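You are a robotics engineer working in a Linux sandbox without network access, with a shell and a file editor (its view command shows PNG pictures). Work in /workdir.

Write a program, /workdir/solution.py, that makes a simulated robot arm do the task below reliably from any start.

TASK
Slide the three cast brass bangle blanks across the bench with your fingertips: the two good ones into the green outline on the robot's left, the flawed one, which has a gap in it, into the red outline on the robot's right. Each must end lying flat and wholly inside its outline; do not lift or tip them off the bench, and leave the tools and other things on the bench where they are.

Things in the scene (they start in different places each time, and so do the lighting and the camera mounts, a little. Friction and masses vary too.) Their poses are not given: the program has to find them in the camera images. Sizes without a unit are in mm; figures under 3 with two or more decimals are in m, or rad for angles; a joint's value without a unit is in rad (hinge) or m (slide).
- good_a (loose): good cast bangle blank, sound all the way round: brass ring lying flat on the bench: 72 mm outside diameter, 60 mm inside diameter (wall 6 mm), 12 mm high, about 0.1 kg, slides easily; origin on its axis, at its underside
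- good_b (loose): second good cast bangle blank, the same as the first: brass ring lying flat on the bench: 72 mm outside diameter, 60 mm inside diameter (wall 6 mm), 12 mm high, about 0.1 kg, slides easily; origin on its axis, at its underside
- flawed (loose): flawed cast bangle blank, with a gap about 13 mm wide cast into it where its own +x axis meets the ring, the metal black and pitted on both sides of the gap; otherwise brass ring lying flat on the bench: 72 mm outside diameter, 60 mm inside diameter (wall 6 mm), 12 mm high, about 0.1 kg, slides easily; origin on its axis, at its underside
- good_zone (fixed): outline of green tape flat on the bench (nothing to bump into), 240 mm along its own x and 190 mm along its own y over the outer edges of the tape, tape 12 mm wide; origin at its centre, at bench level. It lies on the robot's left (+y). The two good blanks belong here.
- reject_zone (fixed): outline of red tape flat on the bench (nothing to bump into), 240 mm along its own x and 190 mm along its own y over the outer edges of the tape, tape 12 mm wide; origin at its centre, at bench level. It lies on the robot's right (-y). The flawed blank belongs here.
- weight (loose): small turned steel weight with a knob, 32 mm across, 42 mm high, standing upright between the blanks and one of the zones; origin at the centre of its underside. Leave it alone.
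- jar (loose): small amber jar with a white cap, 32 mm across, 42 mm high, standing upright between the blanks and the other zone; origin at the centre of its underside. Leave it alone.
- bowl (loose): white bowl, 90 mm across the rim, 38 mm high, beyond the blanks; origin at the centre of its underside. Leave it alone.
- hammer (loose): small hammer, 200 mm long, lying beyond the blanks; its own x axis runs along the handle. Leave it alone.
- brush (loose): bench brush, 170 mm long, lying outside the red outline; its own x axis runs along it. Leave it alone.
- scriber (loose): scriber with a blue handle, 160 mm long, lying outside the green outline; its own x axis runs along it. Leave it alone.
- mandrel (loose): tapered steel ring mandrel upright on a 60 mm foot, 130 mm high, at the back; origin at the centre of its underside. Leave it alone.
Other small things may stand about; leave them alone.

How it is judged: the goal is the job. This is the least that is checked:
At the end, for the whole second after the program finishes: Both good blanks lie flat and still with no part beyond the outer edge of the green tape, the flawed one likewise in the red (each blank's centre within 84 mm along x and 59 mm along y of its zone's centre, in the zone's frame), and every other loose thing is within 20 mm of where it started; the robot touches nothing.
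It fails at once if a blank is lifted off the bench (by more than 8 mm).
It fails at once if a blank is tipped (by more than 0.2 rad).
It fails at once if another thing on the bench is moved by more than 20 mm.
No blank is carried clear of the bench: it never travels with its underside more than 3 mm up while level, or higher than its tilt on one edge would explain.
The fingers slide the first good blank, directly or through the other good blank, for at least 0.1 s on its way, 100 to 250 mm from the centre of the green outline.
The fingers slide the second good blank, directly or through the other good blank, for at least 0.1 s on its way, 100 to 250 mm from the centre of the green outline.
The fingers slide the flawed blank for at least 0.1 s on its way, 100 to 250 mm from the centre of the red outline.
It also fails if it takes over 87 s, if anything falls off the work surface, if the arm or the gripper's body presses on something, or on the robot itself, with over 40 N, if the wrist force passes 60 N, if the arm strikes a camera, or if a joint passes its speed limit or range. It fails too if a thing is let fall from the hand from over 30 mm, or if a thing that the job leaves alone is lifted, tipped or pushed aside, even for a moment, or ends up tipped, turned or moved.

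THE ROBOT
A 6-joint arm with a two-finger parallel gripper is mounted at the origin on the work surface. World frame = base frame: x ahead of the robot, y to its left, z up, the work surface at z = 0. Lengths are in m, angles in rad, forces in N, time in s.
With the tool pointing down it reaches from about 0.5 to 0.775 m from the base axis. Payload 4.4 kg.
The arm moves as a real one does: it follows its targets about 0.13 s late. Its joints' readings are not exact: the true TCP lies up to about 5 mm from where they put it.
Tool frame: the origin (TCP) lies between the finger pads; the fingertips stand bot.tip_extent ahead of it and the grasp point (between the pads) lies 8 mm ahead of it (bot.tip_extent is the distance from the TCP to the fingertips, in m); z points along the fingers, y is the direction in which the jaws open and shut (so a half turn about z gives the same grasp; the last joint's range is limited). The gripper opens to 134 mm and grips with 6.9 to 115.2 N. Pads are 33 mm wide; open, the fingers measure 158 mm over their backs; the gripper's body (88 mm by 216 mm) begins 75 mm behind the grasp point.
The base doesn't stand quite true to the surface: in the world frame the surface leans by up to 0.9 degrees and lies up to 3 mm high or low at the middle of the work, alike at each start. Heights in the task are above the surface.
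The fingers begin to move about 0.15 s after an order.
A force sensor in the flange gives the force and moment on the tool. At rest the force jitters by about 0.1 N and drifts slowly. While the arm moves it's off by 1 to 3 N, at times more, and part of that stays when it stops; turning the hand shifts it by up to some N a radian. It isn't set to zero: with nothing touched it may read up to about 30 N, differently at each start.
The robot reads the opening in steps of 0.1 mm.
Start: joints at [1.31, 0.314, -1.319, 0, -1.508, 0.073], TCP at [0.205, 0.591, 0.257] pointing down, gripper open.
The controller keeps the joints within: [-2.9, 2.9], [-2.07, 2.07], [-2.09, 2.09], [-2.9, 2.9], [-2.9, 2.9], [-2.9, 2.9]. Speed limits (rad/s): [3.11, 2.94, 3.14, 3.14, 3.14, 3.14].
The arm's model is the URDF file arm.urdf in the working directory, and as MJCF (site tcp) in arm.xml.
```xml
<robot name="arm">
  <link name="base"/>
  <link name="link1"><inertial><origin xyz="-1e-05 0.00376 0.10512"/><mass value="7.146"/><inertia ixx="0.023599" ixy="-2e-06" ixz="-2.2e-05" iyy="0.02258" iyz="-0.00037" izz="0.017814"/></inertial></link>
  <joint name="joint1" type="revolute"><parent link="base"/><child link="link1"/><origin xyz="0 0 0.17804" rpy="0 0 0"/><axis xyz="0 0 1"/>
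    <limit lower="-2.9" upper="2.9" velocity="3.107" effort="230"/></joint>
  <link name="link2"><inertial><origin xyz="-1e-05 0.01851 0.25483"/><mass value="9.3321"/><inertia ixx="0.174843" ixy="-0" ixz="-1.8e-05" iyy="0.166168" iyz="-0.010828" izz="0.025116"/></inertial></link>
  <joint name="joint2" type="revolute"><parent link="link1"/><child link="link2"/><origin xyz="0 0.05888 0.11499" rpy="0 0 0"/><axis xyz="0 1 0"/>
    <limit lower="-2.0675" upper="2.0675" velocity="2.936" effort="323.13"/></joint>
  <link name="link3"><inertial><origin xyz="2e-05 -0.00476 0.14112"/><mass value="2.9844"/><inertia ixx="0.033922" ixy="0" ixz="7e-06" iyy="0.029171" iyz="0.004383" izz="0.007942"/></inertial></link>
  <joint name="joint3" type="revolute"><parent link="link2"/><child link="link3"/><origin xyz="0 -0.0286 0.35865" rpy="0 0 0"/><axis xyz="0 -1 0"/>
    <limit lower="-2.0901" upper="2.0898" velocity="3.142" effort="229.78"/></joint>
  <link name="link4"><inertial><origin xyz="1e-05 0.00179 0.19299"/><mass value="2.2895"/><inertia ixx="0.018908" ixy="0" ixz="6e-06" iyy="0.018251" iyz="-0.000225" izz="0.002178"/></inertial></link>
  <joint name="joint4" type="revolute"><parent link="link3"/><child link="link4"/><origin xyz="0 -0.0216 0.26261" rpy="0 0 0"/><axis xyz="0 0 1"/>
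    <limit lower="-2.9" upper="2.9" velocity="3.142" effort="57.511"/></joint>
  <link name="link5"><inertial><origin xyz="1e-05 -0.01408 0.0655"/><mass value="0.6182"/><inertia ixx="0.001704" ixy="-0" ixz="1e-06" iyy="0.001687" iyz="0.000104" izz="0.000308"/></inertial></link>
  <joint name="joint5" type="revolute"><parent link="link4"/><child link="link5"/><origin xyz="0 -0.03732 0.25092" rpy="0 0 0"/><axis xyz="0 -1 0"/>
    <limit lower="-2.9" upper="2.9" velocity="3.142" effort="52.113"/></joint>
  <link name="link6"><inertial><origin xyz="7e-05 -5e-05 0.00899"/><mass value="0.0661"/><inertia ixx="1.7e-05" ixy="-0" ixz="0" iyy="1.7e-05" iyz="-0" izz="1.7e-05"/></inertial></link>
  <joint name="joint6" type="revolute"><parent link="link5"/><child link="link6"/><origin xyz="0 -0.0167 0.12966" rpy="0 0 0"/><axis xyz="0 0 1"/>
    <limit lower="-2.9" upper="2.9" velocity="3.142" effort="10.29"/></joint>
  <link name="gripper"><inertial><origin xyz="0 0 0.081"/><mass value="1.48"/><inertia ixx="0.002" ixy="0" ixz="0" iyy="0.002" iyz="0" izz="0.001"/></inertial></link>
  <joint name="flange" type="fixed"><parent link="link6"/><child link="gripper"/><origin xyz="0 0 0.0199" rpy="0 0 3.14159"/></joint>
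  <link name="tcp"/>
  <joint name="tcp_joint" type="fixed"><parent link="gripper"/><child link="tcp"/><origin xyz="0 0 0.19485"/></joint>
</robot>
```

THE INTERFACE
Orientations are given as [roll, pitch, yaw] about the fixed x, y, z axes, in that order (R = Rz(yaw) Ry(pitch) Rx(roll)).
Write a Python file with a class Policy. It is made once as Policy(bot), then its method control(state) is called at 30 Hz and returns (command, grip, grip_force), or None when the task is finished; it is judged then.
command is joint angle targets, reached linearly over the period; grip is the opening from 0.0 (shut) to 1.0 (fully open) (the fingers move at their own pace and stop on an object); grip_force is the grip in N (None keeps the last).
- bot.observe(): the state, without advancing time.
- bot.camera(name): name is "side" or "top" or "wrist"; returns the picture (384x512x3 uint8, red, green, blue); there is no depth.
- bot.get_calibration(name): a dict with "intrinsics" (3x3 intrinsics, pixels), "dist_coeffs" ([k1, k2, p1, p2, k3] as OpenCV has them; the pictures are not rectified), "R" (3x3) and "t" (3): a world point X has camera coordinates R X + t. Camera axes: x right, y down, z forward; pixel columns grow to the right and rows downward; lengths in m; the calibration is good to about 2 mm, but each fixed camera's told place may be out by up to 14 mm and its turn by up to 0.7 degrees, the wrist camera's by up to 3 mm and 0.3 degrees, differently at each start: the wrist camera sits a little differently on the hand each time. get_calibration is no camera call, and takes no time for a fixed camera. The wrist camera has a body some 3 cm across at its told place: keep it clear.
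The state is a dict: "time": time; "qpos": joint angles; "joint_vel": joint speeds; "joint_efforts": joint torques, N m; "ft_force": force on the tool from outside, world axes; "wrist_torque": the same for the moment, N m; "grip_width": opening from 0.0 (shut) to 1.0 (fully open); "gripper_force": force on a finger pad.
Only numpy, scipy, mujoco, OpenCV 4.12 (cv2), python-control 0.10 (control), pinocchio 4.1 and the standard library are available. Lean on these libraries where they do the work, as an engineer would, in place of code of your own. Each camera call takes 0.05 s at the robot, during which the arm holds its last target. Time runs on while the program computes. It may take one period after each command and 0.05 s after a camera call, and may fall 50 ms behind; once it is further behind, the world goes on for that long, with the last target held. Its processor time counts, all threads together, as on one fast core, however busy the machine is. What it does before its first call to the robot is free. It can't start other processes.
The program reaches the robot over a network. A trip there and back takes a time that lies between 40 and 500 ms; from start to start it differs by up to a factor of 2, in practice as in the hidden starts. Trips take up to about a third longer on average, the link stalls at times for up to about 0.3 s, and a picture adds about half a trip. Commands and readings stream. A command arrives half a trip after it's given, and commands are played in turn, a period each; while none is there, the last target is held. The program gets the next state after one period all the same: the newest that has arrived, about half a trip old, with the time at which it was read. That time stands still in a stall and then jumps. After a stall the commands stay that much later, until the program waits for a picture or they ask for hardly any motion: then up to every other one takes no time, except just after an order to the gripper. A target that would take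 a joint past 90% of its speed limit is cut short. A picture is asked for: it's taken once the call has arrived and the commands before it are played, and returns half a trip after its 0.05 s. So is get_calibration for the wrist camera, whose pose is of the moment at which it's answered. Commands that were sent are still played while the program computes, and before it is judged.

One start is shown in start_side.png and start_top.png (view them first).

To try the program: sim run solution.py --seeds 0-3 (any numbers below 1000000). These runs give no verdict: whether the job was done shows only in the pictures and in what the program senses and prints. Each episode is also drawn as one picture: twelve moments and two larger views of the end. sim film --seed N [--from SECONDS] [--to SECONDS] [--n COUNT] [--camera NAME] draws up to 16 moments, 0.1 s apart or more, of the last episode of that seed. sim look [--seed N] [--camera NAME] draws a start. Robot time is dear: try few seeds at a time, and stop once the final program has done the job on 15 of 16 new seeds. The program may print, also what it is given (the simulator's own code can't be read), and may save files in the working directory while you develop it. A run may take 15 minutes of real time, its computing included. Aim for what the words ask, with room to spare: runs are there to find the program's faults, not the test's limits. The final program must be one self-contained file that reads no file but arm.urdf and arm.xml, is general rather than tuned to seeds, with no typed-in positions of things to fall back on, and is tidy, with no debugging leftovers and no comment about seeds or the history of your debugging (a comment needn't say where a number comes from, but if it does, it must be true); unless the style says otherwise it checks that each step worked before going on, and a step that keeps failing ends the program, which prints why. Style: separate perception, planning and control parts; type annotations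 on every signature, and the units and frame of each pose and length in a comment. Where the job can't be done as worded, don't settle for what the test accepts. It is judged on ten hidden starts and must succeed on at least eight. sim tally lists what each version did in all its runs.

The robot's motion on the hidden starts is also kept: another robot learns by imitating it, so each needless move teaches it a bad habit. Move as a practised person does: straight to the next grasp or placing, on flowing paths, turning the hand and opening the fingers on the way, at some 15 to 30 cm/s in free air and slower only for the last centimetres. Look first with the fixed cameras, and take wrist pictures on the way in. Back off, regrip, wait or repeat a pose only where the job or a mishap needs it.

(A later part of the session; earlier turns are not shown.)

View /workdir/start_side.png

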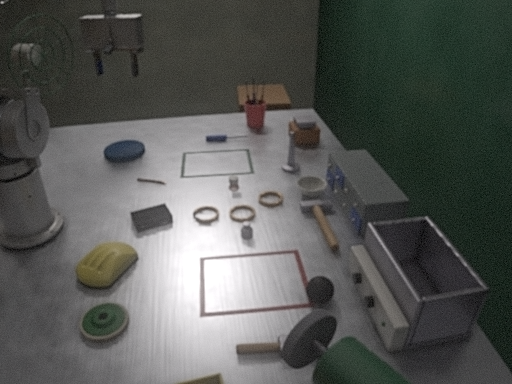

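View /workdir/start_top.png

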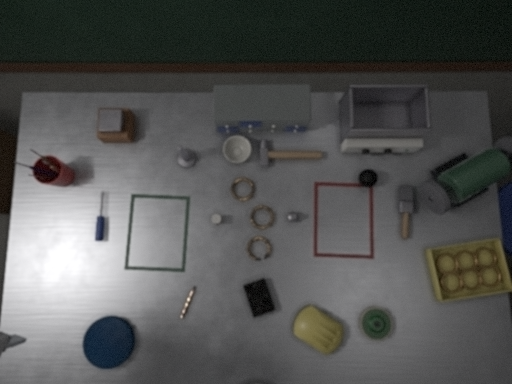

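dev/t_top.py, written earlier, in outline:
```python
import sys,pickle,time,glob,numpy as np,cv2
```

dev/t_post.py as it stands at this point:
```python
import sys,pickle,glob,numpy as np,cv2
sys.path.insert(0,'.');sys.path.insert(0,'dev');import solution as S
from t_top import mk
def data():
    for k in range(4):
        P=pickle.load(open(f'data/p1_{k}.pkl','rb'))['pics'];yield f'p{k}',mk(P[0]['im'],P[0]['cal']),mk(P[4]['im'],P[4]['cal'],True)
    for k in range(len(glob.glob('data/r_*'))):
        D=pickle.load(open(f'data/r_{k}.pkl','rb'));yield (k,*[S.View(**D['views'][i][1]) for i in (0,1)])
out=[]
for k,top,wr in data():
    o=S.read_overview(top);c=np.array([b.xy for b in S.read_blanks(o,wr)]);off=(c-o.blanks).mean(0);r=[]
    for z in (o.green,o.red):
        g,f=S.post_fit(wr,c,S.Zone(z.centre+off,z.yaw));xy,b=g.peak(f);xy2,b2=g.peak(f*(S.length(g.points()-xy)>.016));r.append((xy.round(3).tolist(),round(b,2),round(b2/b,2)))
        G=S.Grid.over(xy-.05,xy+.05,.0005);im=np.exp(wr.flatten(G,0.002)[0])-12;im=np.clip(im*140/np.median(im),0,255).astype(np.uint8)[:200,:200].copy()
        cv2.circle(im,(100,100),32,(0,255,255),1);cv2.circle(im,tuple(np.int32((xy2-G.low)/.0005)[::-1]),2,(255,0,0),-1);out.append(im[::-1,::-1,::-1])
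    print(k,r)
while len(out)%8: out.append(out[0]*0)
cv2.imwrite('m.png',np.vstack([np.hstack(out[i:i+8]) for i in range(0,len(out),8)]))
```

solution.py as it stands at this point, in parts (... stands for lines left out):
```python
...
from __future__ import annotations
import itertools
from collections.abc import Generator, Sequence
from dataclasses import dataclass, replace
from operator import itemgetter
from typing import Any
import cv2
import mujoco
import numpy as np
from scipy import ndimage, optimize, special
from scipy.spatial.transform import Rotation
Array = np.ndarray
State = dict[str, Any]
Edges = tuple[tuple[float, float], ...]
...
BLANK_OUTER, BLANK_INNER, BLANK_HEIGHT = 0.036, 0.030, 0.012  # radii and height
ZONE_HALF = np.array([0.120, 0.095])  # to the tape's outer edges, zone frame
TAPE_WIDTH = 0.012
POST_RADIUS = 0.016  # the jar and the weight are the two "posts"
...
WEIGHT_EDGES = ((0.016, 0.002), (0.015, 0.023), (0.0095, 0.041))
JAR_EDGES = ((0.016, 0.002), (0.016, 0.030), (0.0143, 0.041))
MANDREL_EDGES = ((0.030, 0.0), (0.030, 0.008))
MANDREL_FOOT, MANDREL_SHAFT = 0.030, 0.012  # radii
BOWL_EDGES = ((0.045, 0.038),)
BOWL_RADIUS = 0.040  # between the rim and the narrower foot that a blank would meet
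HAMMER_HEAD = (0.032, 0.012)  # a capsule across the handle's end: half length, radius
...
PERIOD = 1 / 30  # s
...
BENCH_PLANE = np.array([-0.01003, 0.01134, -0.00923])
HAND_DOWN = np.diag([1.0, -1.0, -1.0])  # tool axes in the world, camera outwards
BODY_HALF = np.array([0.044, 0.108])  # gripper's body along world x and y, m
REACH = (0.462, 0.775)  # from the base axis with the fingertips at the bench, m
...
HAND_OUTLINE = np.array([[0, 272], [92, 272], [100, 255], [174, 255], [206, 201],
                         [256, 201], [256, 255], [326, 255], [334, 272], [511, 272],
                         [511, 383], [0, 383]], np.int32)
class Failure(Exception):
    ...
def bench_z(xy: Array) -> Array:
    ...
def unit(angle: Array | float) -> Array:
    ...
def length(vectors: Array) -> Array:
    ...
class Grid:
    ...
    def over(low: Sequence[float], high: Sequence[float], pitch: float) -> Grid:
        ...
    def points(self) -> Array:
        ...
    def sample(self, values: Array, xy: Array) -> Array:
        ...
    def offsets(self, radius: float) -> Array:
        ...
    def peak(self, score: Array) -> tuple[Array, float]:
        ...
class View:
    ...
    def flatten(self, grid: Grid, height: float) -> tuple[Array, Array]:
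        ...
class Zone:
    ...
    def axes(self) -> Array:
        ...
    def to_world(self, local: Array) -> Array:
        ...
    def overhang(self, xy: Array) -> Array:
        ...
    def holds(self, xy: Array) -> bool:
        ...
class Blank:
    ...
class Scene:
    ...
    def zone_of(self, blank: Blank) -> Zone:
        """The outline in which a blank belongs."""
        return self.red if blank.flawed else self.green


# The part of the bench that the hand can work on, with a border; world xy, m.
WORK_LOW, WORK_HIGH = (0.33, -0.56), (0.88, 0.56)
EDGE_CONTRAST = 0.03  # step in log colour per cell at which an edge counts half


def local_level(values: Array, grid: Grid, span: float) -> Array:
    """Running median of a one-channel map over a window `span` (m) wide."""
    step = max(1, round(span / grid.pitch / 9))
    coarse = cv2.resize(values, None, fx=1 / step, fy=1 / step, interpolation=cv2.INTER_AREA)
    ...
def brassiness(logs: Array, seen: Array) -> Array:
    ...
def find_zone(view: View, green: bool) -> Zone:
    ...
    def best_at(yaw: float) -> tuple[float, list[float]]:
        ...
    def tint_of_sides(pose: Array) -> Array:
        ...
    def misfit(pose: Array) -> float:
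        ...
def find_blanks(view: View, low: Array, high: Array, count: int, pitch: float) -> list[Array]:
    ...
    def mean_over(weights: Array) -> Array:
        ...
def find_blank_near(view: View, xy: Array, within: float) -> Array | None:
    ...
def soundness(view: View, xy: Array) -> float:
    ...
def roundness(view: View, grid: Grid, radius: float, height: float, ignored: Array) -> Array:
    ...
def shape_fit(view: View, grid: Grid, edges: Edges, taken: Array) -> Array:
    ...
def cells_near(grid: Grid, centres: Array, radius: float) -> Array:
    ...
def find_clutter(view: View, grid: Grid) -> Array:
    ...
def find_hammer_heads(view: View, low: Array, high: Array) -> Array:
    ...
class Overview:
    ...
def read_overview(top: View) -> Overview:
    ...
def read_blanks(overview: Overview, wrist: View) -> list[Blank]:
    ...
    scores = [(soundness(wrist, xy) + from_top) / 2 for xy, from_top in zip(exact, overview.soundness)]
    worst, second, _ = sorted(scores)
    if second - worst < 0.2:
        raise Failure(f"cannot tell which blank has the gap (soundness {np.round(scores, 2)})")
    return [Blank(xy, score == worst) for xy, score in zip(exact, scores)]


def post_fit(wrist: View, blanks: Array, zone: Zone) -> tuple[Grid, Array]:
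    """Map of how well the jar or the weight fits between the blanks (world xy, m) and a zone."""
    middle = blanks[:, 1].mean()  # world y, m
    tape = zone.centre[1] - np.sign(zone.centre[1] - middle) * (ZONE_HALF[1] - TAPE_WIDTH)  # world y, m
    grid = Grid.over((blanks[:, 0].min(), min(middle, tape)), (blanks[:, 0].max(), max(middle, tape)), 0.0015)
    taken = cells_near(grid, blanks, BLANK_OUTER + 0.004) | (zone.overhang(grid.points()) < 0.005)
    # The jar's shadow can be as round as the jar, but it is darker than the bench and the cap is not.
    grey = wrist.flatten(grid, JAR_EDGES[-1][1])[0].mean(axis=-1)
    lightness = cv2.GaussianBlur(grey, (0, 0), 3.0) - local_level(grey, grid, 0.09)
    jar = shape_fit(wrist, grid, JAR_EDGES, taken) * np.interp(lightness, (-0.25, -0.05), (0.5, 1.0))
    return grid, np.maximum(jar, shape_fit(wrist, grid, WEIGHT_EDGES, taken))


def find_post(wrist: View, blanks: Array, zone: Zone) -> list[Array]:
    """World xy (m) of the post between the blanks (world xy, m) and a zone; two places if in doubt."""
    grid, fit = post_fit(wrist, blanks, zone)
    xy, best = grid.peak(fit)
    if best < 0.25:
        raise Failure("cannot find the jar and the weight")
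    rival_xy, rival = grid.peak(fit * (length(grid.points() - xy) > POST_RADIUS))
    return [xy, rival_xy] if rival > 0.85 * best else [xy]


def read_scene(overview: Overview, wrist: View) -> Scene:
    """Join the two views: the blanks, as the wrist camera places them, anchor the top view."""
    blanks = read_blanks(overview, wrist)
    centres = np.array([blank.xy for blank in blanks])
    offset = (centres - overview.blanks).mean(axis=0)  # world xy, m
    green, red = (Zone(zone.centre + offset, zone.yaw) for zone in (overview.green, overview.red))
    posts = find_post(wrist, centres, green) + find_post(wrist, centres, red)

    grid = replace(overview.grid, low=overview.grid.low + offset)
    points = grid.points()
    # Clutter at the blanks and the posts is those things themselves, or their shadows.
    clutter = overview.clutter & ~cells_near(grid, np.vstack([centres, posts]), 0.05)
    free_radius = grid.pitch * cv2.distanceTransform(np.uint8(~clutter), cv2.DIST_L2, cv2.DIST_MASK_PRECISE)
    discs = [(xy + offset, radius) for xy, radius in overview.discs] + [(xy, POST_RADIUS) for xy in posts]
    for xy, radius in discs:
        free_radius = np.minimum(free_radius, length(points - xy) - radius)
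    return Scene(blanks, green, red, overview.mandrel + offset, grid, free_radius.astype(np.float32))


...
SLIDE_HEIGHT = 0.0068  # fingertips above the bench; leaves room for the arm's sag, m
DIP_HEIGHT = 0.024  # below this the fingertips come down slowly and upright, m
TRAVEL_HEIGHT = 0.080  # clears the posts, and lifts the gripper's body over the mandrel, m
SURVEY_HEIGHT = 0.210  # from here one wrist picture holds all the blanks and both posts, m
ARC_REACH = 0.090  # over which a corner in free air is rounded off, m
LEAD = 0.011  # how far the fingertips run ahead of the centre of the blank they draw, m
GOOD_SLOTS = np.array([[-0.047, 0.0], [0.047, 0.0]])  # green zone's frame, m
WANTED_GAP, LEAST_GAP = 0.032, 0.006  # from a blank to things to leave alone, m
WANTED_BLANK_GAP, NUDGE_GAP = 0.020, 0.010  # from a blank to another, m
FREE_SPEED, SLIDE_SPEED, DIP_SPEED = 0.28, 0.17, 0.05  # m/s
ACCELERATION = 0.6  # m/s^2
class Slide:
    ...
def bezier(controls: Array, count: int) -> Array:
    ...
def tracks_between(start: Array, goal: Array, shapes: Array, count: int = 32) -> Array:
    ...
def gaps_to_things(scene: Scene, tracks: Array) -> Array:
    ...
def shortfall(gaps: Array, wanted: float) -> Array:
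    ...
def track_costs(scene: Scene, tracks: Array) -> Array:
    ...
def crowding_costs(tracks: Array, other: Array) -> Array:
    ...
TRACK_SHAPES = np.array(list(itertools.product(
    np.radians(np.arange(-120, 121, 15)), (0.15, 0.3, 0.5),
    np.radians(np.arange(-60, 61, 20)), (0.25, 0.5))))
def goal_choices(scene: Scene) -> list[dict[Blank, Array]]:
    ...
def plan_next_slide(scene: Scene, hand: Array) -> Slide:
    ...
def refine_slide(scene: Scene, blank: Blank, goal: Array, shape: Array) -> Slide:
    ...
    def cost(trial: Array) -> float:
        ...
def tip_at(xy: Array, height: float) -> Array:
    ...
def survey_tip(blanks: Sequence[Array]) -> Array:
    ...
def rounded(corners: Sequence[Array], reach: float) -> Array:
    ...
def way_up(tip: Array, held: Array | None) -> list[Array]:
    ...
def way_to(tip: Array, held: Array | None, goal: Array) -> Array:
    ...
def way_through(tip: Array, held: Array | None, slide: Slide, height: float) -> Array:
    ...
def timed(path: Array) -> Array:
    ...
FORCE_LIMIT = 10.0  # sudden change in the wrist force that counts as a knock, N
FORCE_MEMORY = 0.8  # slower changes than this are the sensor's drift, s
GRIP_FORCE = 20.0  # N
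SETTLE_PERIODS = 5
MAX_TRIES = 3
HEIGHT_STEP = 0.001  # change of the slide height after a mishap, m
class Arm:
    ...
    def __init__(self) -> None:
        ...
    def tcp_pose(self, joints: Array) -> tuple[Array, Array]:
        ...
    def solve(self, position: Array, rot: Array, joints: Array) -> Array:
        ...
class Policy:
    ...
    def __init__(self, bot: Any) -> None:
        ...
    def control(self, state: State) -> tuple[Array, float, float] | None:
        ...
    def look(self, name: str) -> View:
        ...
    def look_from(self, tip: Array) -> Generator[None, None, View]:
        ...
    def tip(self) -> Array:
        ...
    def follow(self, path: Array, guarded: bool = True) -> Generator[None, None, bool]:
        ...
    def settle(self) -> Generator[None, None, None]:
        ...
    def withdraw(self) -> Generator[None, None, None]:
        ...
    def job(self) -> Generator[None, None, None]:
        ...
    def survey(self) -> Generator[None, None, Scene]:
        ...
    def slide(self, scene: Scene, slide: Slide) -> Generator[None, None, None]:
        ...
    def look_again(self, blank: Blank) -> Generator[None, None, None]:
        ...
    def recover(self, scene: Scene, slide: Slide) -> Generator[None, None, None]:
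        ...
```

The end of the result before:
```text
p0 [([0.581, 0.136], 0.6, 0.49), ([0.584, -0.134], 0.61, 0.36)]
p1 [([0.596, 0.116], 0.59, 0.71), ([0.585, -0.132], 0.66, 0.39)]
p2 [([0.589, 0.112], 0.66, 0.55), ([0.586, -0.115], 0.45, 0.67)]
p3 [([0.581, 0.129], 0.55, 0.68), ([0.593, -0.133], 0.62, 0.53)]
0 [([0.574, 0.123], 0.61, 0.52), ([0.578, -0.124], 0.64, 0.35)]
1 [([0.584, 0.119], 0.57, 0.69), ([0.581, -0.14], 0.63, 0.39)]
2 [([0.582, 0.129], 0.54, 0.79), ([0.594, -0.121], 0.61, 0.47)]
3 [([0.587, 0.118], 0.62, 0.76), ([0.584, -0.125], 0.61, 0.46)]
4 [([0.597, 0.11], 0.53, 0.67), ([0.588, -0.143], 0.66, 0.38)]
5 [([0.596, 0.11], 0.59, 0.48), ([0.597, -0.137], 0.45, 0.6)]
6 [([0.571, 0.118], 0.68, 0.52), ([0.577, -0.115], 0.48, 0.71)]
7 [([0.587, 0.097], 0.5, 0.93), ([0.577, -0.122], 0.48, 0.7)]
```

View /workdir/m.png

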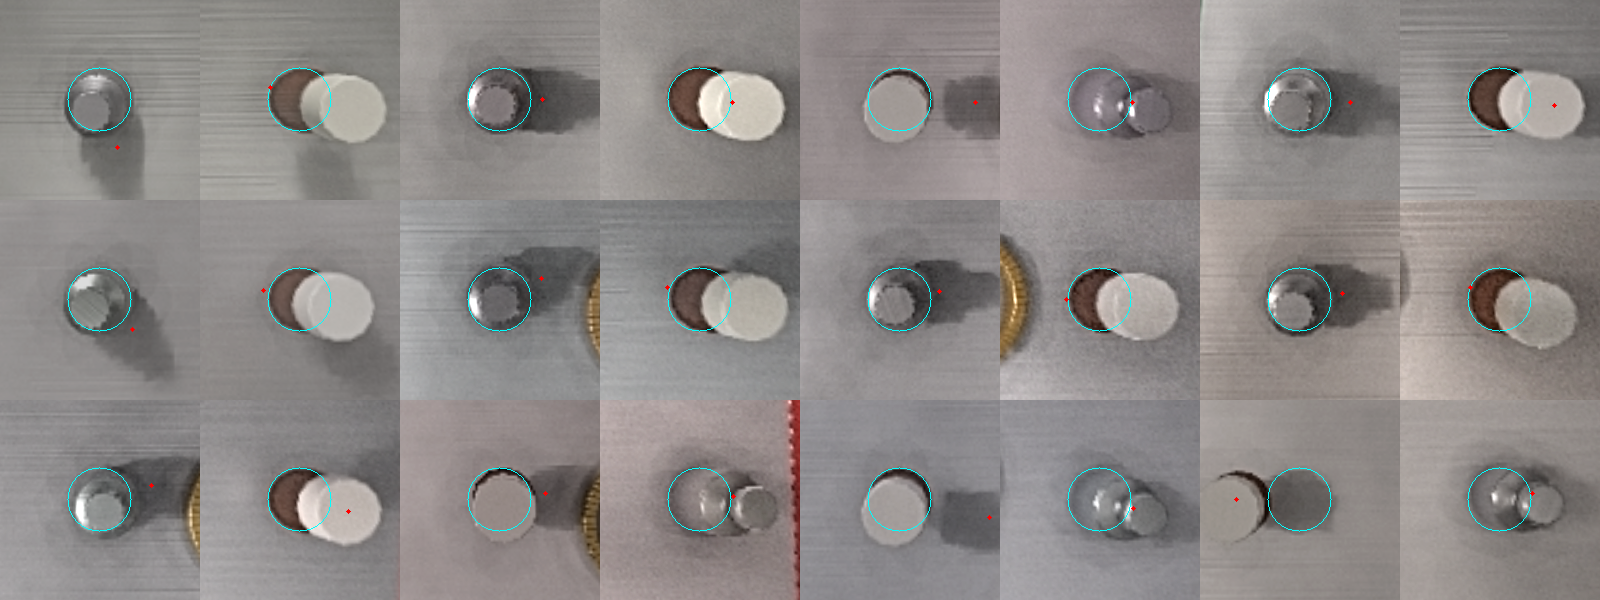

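```bash
cd /workdir; python - <<'E'
s=open('solution.py').read()
def rep(a,b):
    global s
    assert s.count(a)==1,a
    s=s.replace(a,b)
def cut(a,b,new):
    global s
    i=s.index(a);j=s.index(b,i) if b else len(s);s=s[:i]+new+s[j:]
rep('''def post_fit(wrist: View, blanks: Array, zone: Zone) -> tuple[Grid, Array]:
    """Map of how well the jar or the weight fits between''','''def post_fits(wrist: View, blanks: Array, zone: Zone) -> tuple[Grid, Array, Array]:
    """Maps of how well the jar and the weight fit between''')
rep("return grid, np.maximum(jar, shape_fit(wrist, grid, WEIGHT_EDGES, taken))","return grid, jar, shape_fit(wrist, grid, WEIGHT_EDGES, taken)")
cut("def find_post(","def read_scene(",'''def find_posts(wrist: View, blanks: Array, green: Zone, red: Zone) -> list[Array]:
    """World xy (m) of the post on each side of the blanks (world xy, m); a doubtful one is listed twice."""
    left, jar_left, weight_left = post_fits(wrist, blanks, green)
    right, jar_right, weight_right = post_fits(wrist, blanks, red)
    jar_is_left = jar_left.max() * weight_right.max() > weight_left.max() * jar_right.max()
    fits = (jar_left, weight_right) if jar_is_left else (weight_left, jar_right)
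    posts = []
    for grid, fit in zip((left, right), fits):
        xy, best = grid.peak(fit)
        if best < 0.25:
            raise Failure("cannot find the jar and the weight")
        rival_xy, rival = grid.peak(fit * (length(grid.points() - xy) > POST_RADIUS))
        posts += [xy, rival_xy] if rival > 0.85 * best else [xy]
    return posts


''')
rep("find_post(wrist, centres, green) + find_post(wrist, centres, red)","find_posts(wrist, centres, green, red)")
open('solution.py','w').write(s)
E
cat > dev/t_post.py <<'E'
import sys,pickle,glob,numpy as np,cv2
sys.path.insert(0,'.');sys.path.insert(0,'dev');import solution as S
from t_top import mk
def data():
    for k in range(4):
        P=pickle.load(open(f'data/p1_{k}.pkl','rb'))['pics'];yield f'p{k}',mk(P[0]['im'],P[0]['cal']),mk(P[4]['im'],P[4]['cal'],True)
    for k in range(len(glob.glob('data/r_*'))):
        D=pickle.load(open(f'data/r_{k}.pkl','rb'));yield (k,*[S.View(**D['views'][i][1]) for i in (0,1)])
for ec in [float(a) for a in sys.argv[1:]] or [S.EDGE_CONTRAST]:
  out=[];S.EDGE_CONTRAST=ec;print(ec)
  for k,top,wr in data():
    o=S.read_overview(top);c=np.array([b.xy for b in S.read_blanks(o,wr)]);off=(c-o.blanks).mean(0);r=[]
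    (L,jl,wl),(R,jr,wr_)=[S.post_fits(wr,c,S.Zone(z.centre+off,z.yaw)) for z in (o.green,o.red)]
    ratio=jl.max()*wr_.max()/wl.max()/jr.max()
    for g,f in zip((L,R),(jl,wr_) if ratio>1 else (wl,jr)):
        xy,b=g.peak(f);xy2,b2=g.peak(f*(S.length(g.points()-xy)>.016));r.append((xy.round(3).tolist(),round(b,2),round(b2/b,2)))
        G=S.Grid.over(xy-.05,xy+.05,.0005);im=np.exp(wr.flatten(G,0.002)[0])-12;im=np.clip(im*140/np.median(im),0,255).astype(np.uint8)[:200,:200].copy()
        cv2.circle(im,(100,100),32,(0,255,255),1);cv2.circle(im,tuple(np.int32((xy2-G.low)/.0005)[::-1]),2,(255,0,0),-1);out.append(im[::-1,::-1,::-1])
    print(k,round(float(ratio),2),r)
while len(out)%8: out.append(out[0]*0)
cv2.imwrite('m.png',np.vstack([np.hstack(out[i:i+8]) for i in range(0,len(out),8)]))
E
python dev/t_post.py .03 .05 .07
```

```text
0.03
p0 0.47 [([0.581, 0.136], 0.6, 0.49), ([0.584, -0.134], 0.61, 0.34)]
p1 0.51 [([0.596, 0.116], 0.59, 0.71), ([0.585, -0.132], 0.66, 0.37)]
p2 1.86 [([0.589, 0.112], 0.66, 0.33), ([0.586, -0.115], 0.45, 0.67)]
p3 0.56 [([0.581, 0.129], 0.55, 0.68), ([0.593, -0.133], 0.62, 0.45)]
0 0.45 [([0.574, 0.123], 0.61, 0.52), ([0.578, -0.124], 0.64, 0.35)]
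1 0.37 [([0.584, 0.119], 0.57, 0.69), ([0.581, -0.14], 0.63, 0.39)]
2 0.53 [([0.582, 0.129], 0.54, 0.79), ([0.594, -0.121], 0.61, 0.47)]
3 0.58 [([0.587, 0.118], 0.62, 0.76), ([0.584, -0.125], 0.61, 0.46)]
4 0.62 [([0.597, 0.11], 0.53, 0.67), ([0.588, -0.143], 0.66, 0.33)]
5 2.08 [([0.596, 0.11], 0.59, 0.31), ([0.597, -0.137], 0.45, 0.6)]
6 1.81 [([0.571, 0.118], 0.68, 0.28), ([0.577, -0.115], 0.48, 0.71)]
7 0.97 [([0.587, 0.097], 0.5, 0.62), ([0.58, -0.121], 0.47, 0.42)]
0.05
p0 0.42 [([0.581, 0.136], 0.52, 0.41), ([0.584, -0.134], 0.56, 0.29)]
p1 0.43 [([0.596, 0.116], 0.53, 0.62), ([0.585, -0.132], 0.61, 0.34)]
p2 2.12 [([0.589, 0.112], 0.58, 0.3), ([0.586, -0.115], 0.36, 0.62)]
p3 0.5 [([0.581, 0.129], 0.47, 0.62), ([0.593, -0.133], 0.57, 0.4)]
0 0.4 [([0.574, 0.123], 0.53, 0.46), ([0.578, -0.124], 0.59, 0.29)]
1 0.32 [([0.584, 0.119], 0.49, 0.62), ([0.581, -0.14], 0.58, 0.32)]
2 0.44 [([0.582, 0.129], 0.46, 0.76), ([0.594, -0.121], 0.56, 0.41)]
3 0.47 [([0.587, 0.118], 0.56, 0.71), ([0.584, -0.125], 0.55, 0.4)]
4 0.57 [([0.595, 0.105], 0.45, 0.63), ([0.588, -0.143], 0.62, 0.3)]
5 2.46 [([0.596, 0.11], 0.51, 0.27), ([0.597, -0.137], 0.36, 0.57)]
6 2.12 [([0.571, 0.118], 0.61, 0.23), ([0.577, -0.115], 0.39, 0.65)]
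7 1.05 [([0.587, 0.129], 0.39, 0.63), ([0.578, -0.122], 0.4, 0.59)]
0.07
p0 0.38 [([0.581, 0.136], 0.45, 0.38), ([0.584, -0.134], 0.51, 0.27)]
p1 0.37 [([0.596, 0.116], 0.48, 0.56), ([0.585, -0.132], 0.56, 0.32)]
p2 2.36 [([0.589, 0.112], 0.5, 0.28), ([0.586, -0.115], 0.29, 0.58)]
p3 0.48 [([0.581, 0.129], 0.4, 0.58), ([0.593, -0.133], 0.52, 0.38)]
0 0.36 [([0.574, 0.123], 0.46, 0.42), ([0.578, -0.124], 0.54, 0.27)]
1 0.28 [([0.584, 0.119], 0.43, 0.57), ([0.581, -0.14], 0.53, 0.3)]
2 0.38 [([0.582, 0.129], 0.39, 0.75), ([0.594, -0.121], 0.51, 0.38)]
3 0.4 [([0.587, 0.118], 0.51, 0.67), ([0.584, -0.125], 0.51, 0.37)]
4 0.53 [([0.595, 0.105], 0.4, 0.6), ([0.588, -0.143], 0.57, 0.28)]
5 2.7 [([0.596, 0.11], 0.46, 0.24), ([0.597, -0.137], 0.29, 0.59)]
6 2.39 [([0.571, 0.118], 0.54, 0.21), ([0.577, -0.115], 0.32, 0.61)]
7 1.19 [([0.587, 0.127], 0.35, 0.57), ([0.578, -0.122], 0.34, 0.53)]
```

```bash
cd /workdir; python - <<'E'
s=open('solution.py').read()
def rep(a,b):
    global s
    assert s.count(a)==1,a
    s=s.replace(a,b)
rep("EDGE_CONTRAST = 0.03","EDGE_CONTRAST = 0.05")
rep("if best < 0.25:","if best < 0.18:")
rep('''    jar_is_left = jar_left.max() * weight_right.max() > weight_left.max() * jar_right.max()
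    fits = (jar_left, weight_right) if jar_is_left else (weight_left, jar_right)
''','''    # The post on the red side is seen aslant, so if it is the jar its amber body shows.
    jar_is_right = amber(wrist, right.peak(jar_right)[0]) > 0.06
    fits = (weight_left, jar_right) if jar_is_right else (jar_left, weight_right)
''')
rep('''def find_posts(''','''def amber(view: View, xy: Array) -> float:
    """How much redder than the bench around it the foot of a post at world xy (m) is."""
    grid = Grid.over(xy - 0.04, xy + 0.04, 0.002)
    logs, _ = view.flatten(grid, 0.0)
    redness = logs[..., 0] - logs[..., 2]
    return float(redness[cells_near(grid, xy[None], POST_RADIUS)].mean() - np.median(redness))


def find_posts(''')
open('solution.py','w').write(s)
t=open('dev/t_post.py').read()
t=t.replace("ratio=jl.max()*wr_.max()/wl.max()/jr.max()","ratio=S.amber(wr,R.peak(jr)[0])").replace("if ratio>1","if ratio<=.06").replace("float(ratio),2","float(ratio),3")
open('dev/t_post.py','w').write(t)
E
python dev/t_post.py; python dev/t_top.py 2>&1 | tail -1 >/dev/null
cat > dev/t_ov.py <<'E'
import sys,numpy as np,cv2,glob
sys.path.insert(0,'.');sys.path.insert(0,'dev');import solution as S
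from t_top import mk,cal
out=[]
for f in sorted(glob.glob('data/top/*.png')):
    v=mk(cv2.imread(f)[...,::-1],cal)
    try:o=S.read_overview(v)
    except S.Failure as e: print(f,e);continue
    g=S.Grid.over((.4,-.42),(.88,.45),.0028);im=(np.exp(v.flatten(g,0.015)[0])-12);im=np.clip(im*130/np.median(im),0,255).astype(np.uint8)
    cl=(o.grid.sample(o.clutter.astype(np.float32),g.points())>.5)&~S.cells_near(g,o.blanks,.05);im[cl]=im[cl]*.6+np.array([100,0,100])
    px=lambda xy:tuple(int(round(a*8)) for a in ((xy-g.low)/g.pitch)[::-1])
    for x,s in zip(o.blanks,o.soundness): cv2.circle(im,px(x),int(8*.04/g.pitch),(255,0,0) if s==min(o.soundness) else (0,255,0),1,16,3)
    for x,r in o.discs: cv2.circle(im,px(x),int(8*r/g.pitch),(0,255,255),1,16,3)
    for z in (o.green,o.red): cv2.polylines(im,[np.array([px(p) for p in z.to_world(S.ZONE_HALF*np.array([[1,1],[-1,1],[-1,-1],[1,-1]]))])],True,(255,255,255),1,16,3)
    out.append(im[::-1,::-1,::-1])
while len(out)%6: out.append(out[0]*0)
cv2.imwrite('m2.png',np.vstack([np.hstack(out[i:i+6]) for i in range(0,len(out),6)]))
E
for s in $(seq 50 75); do f=$(sim look --seed $s --camera top | awk '{print $2}'); mv $f data/top/$s.png; done; python dev/t_ov.py
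```

View /workdir/m2.png

```text
0.05
p0 0.14 [([0.581, 0.136], 0.52, 0.41), ([0.584, -0.134], 0.56, 0.29)]
p1 0.217 [([0.596, 0.116], 0.53, 0.62), ([0.585, -0.132], 0.61, 0.34)]
p2 -0.028 [([0.589, 0.112], 0.58, 0.3), ([0.586, -0.115], 0.36, 0.62)]
p3 0.23 [([0.581, 0.129], 0.47, 0.62), ([0.593, -0.133], 0.57, 0.4)]
0 0.108 [([0.574, 0.123], 0.53, 0.46), ([0.578, -0.124], 0.59, 0.29)]
1 0.176 [([0.584, 0.119], 0.49, 0.62), ([0.581, -0.14], 0.58, 0.32)]
2 0.187 [([0.582, 0.129], 0.46, 0.76), ([0.594, -0.121], 0.56, 0.41)]
3 0.229 [([0.587, 0.118], 0.56, 0.71), ([0.584, -0.125], 0.55, 0.4)]
4 0.207 [([0.595, 0.105], 0.45, 0.63), ([0.588, -0.143], 0.62, 0.3)]
5 0.001 [([0.596, 0.11], 0.51, 0.27), ([0.597, -0.137], 0.36, 0.57)]
6 -0.01 [([0.571, 0.118], 0.61, 0.23), ([0.577, -0.115], 0.39, 0.65)]
7 -0.012 [([0.587, 0.129], 0.39, 0.63), ([0.578, -0.122], 0.4, 0.59)]
data/top/60.png cannot see the green outline
data/top/71.png cannot see the green outline
```

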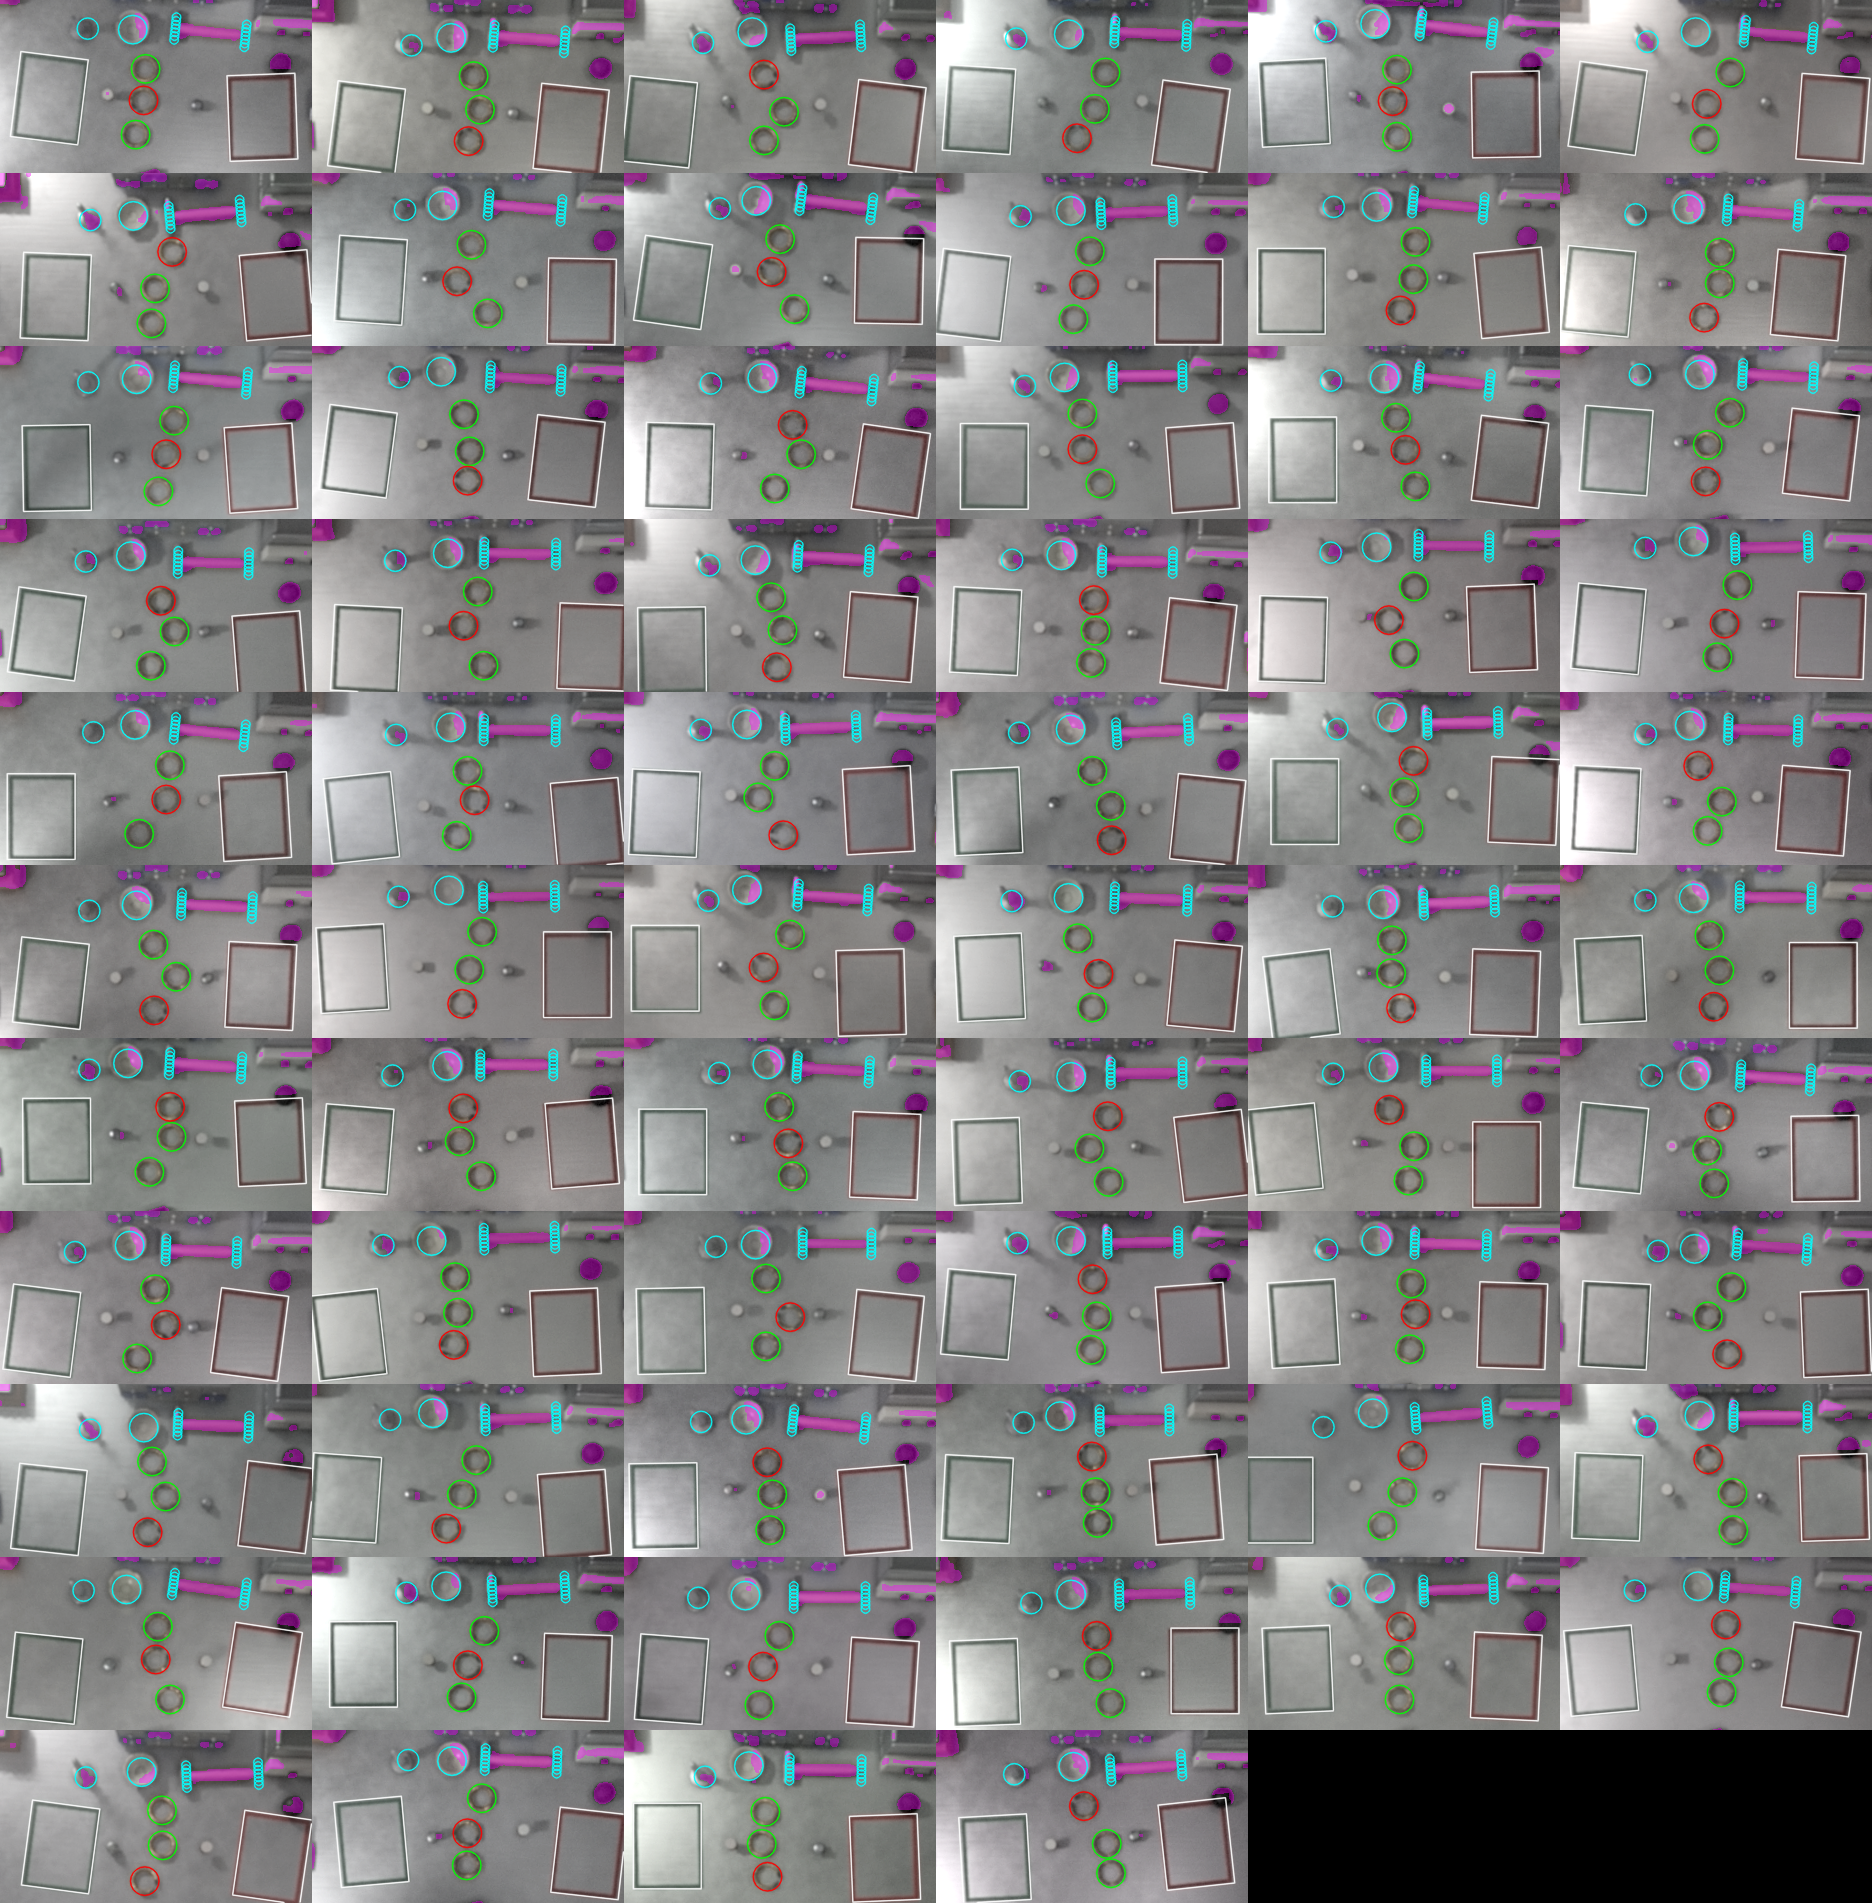

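```bash
cd /workdir; cat > dev/t_z.py <<'E'
import sys,numpy as np,cv2,glob
sys.path.insert(0,'.');sys.path.insert(0,'dev');import solution as S
from t_top import mk,cal
from scipy import optimize
np.set_printoptions(precision=3,suppress=True)
o=optimize.minimize
def spy(f,x,**k):
    r=o(f,x,**k);fn=f.__closure__[0].cell_contents;L.append((fn(r.x),r.x));return r
S.optimize.minimize=spy
R=[]
for f in sorted(glob.glob('data/top/*.png')):
    L=[];v=mk(cv2.imread(f)[...,::-1],cal)
    for g in (True,False):
        try:S.find_zone(v,g)
        except S.Failure: pass
    R.append((L[0][0].min(),f,L[0],L[1][0].min()))
for r in sorted(R,key=lambda r:r[0])[:8]: print(r)
print(min(r[3] for r in R))
cv2.imwrite('m.png',np.hstack([cv2.resize(cv2.imread(f'data/top/{s}.png'),None,fx=1.7,fy=1.7) for s in (60,71)]))
E
python dev/t_z.py
```

View /workdir/m.png

```text
(np.float32(0.013980236), 'data/top/71.png', (array([0.014, 0.026, 0.022, 0.017], dtype=float32), array([0.543, 0.304, 0.034])), np.float32(0.0746293))
(np.float32(0.014590013), 'data/top/60.png', (array([0.015, 0.023, 0.024, 0.017], dtype=float32), array([0.565, 0.3  , 0.086])), np.float32(0.09357027))
(np.float32(0.015219357), 'data/top/41.png', (array([0.015, 0.023, 0.028, 0.024], dtype=float32), array([0.593, 0.339, 0.061])), np.float32(0.08637153))
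(np.float32(0.01594849), 'data/top/39.png', (array([0.016, 0.03 , 0.04 , 0.033], dtype=float32), array([ 0.554,  0.326, -0.049])), np.float32(0.114453234))
(np.float32(0.018401062), 'data/top/21.png', (array([0.018, 0.03 , 0.043, 0.041], dtype=float32), array([ 0.552,  0.345, -0.092])), np.float32(0.11084895))
(np.float32(0.018718587), 'data/top/68.png', (array([0.019, 0.027, 0.037, 0.034], dtype=float32), array([0.531, 0.315, 0.039])), np.float32(0.08573016))
(np.float32(0.019615136), 'data/top/19.png', (array([0.02 , 0.026, 0.029, 0.025], dtype=float32), array([ 0.541,  0.352, -0.119])), np.float32(0.09759585))
(np.float32(0.019674666), 'data/top/32.png', (array([0.02 , 0.028, 0.036, 0.032], dtype=float32), array([ 0.546,  0.327, -0.026])), np.float32(0.11170583))
0.0746293
```

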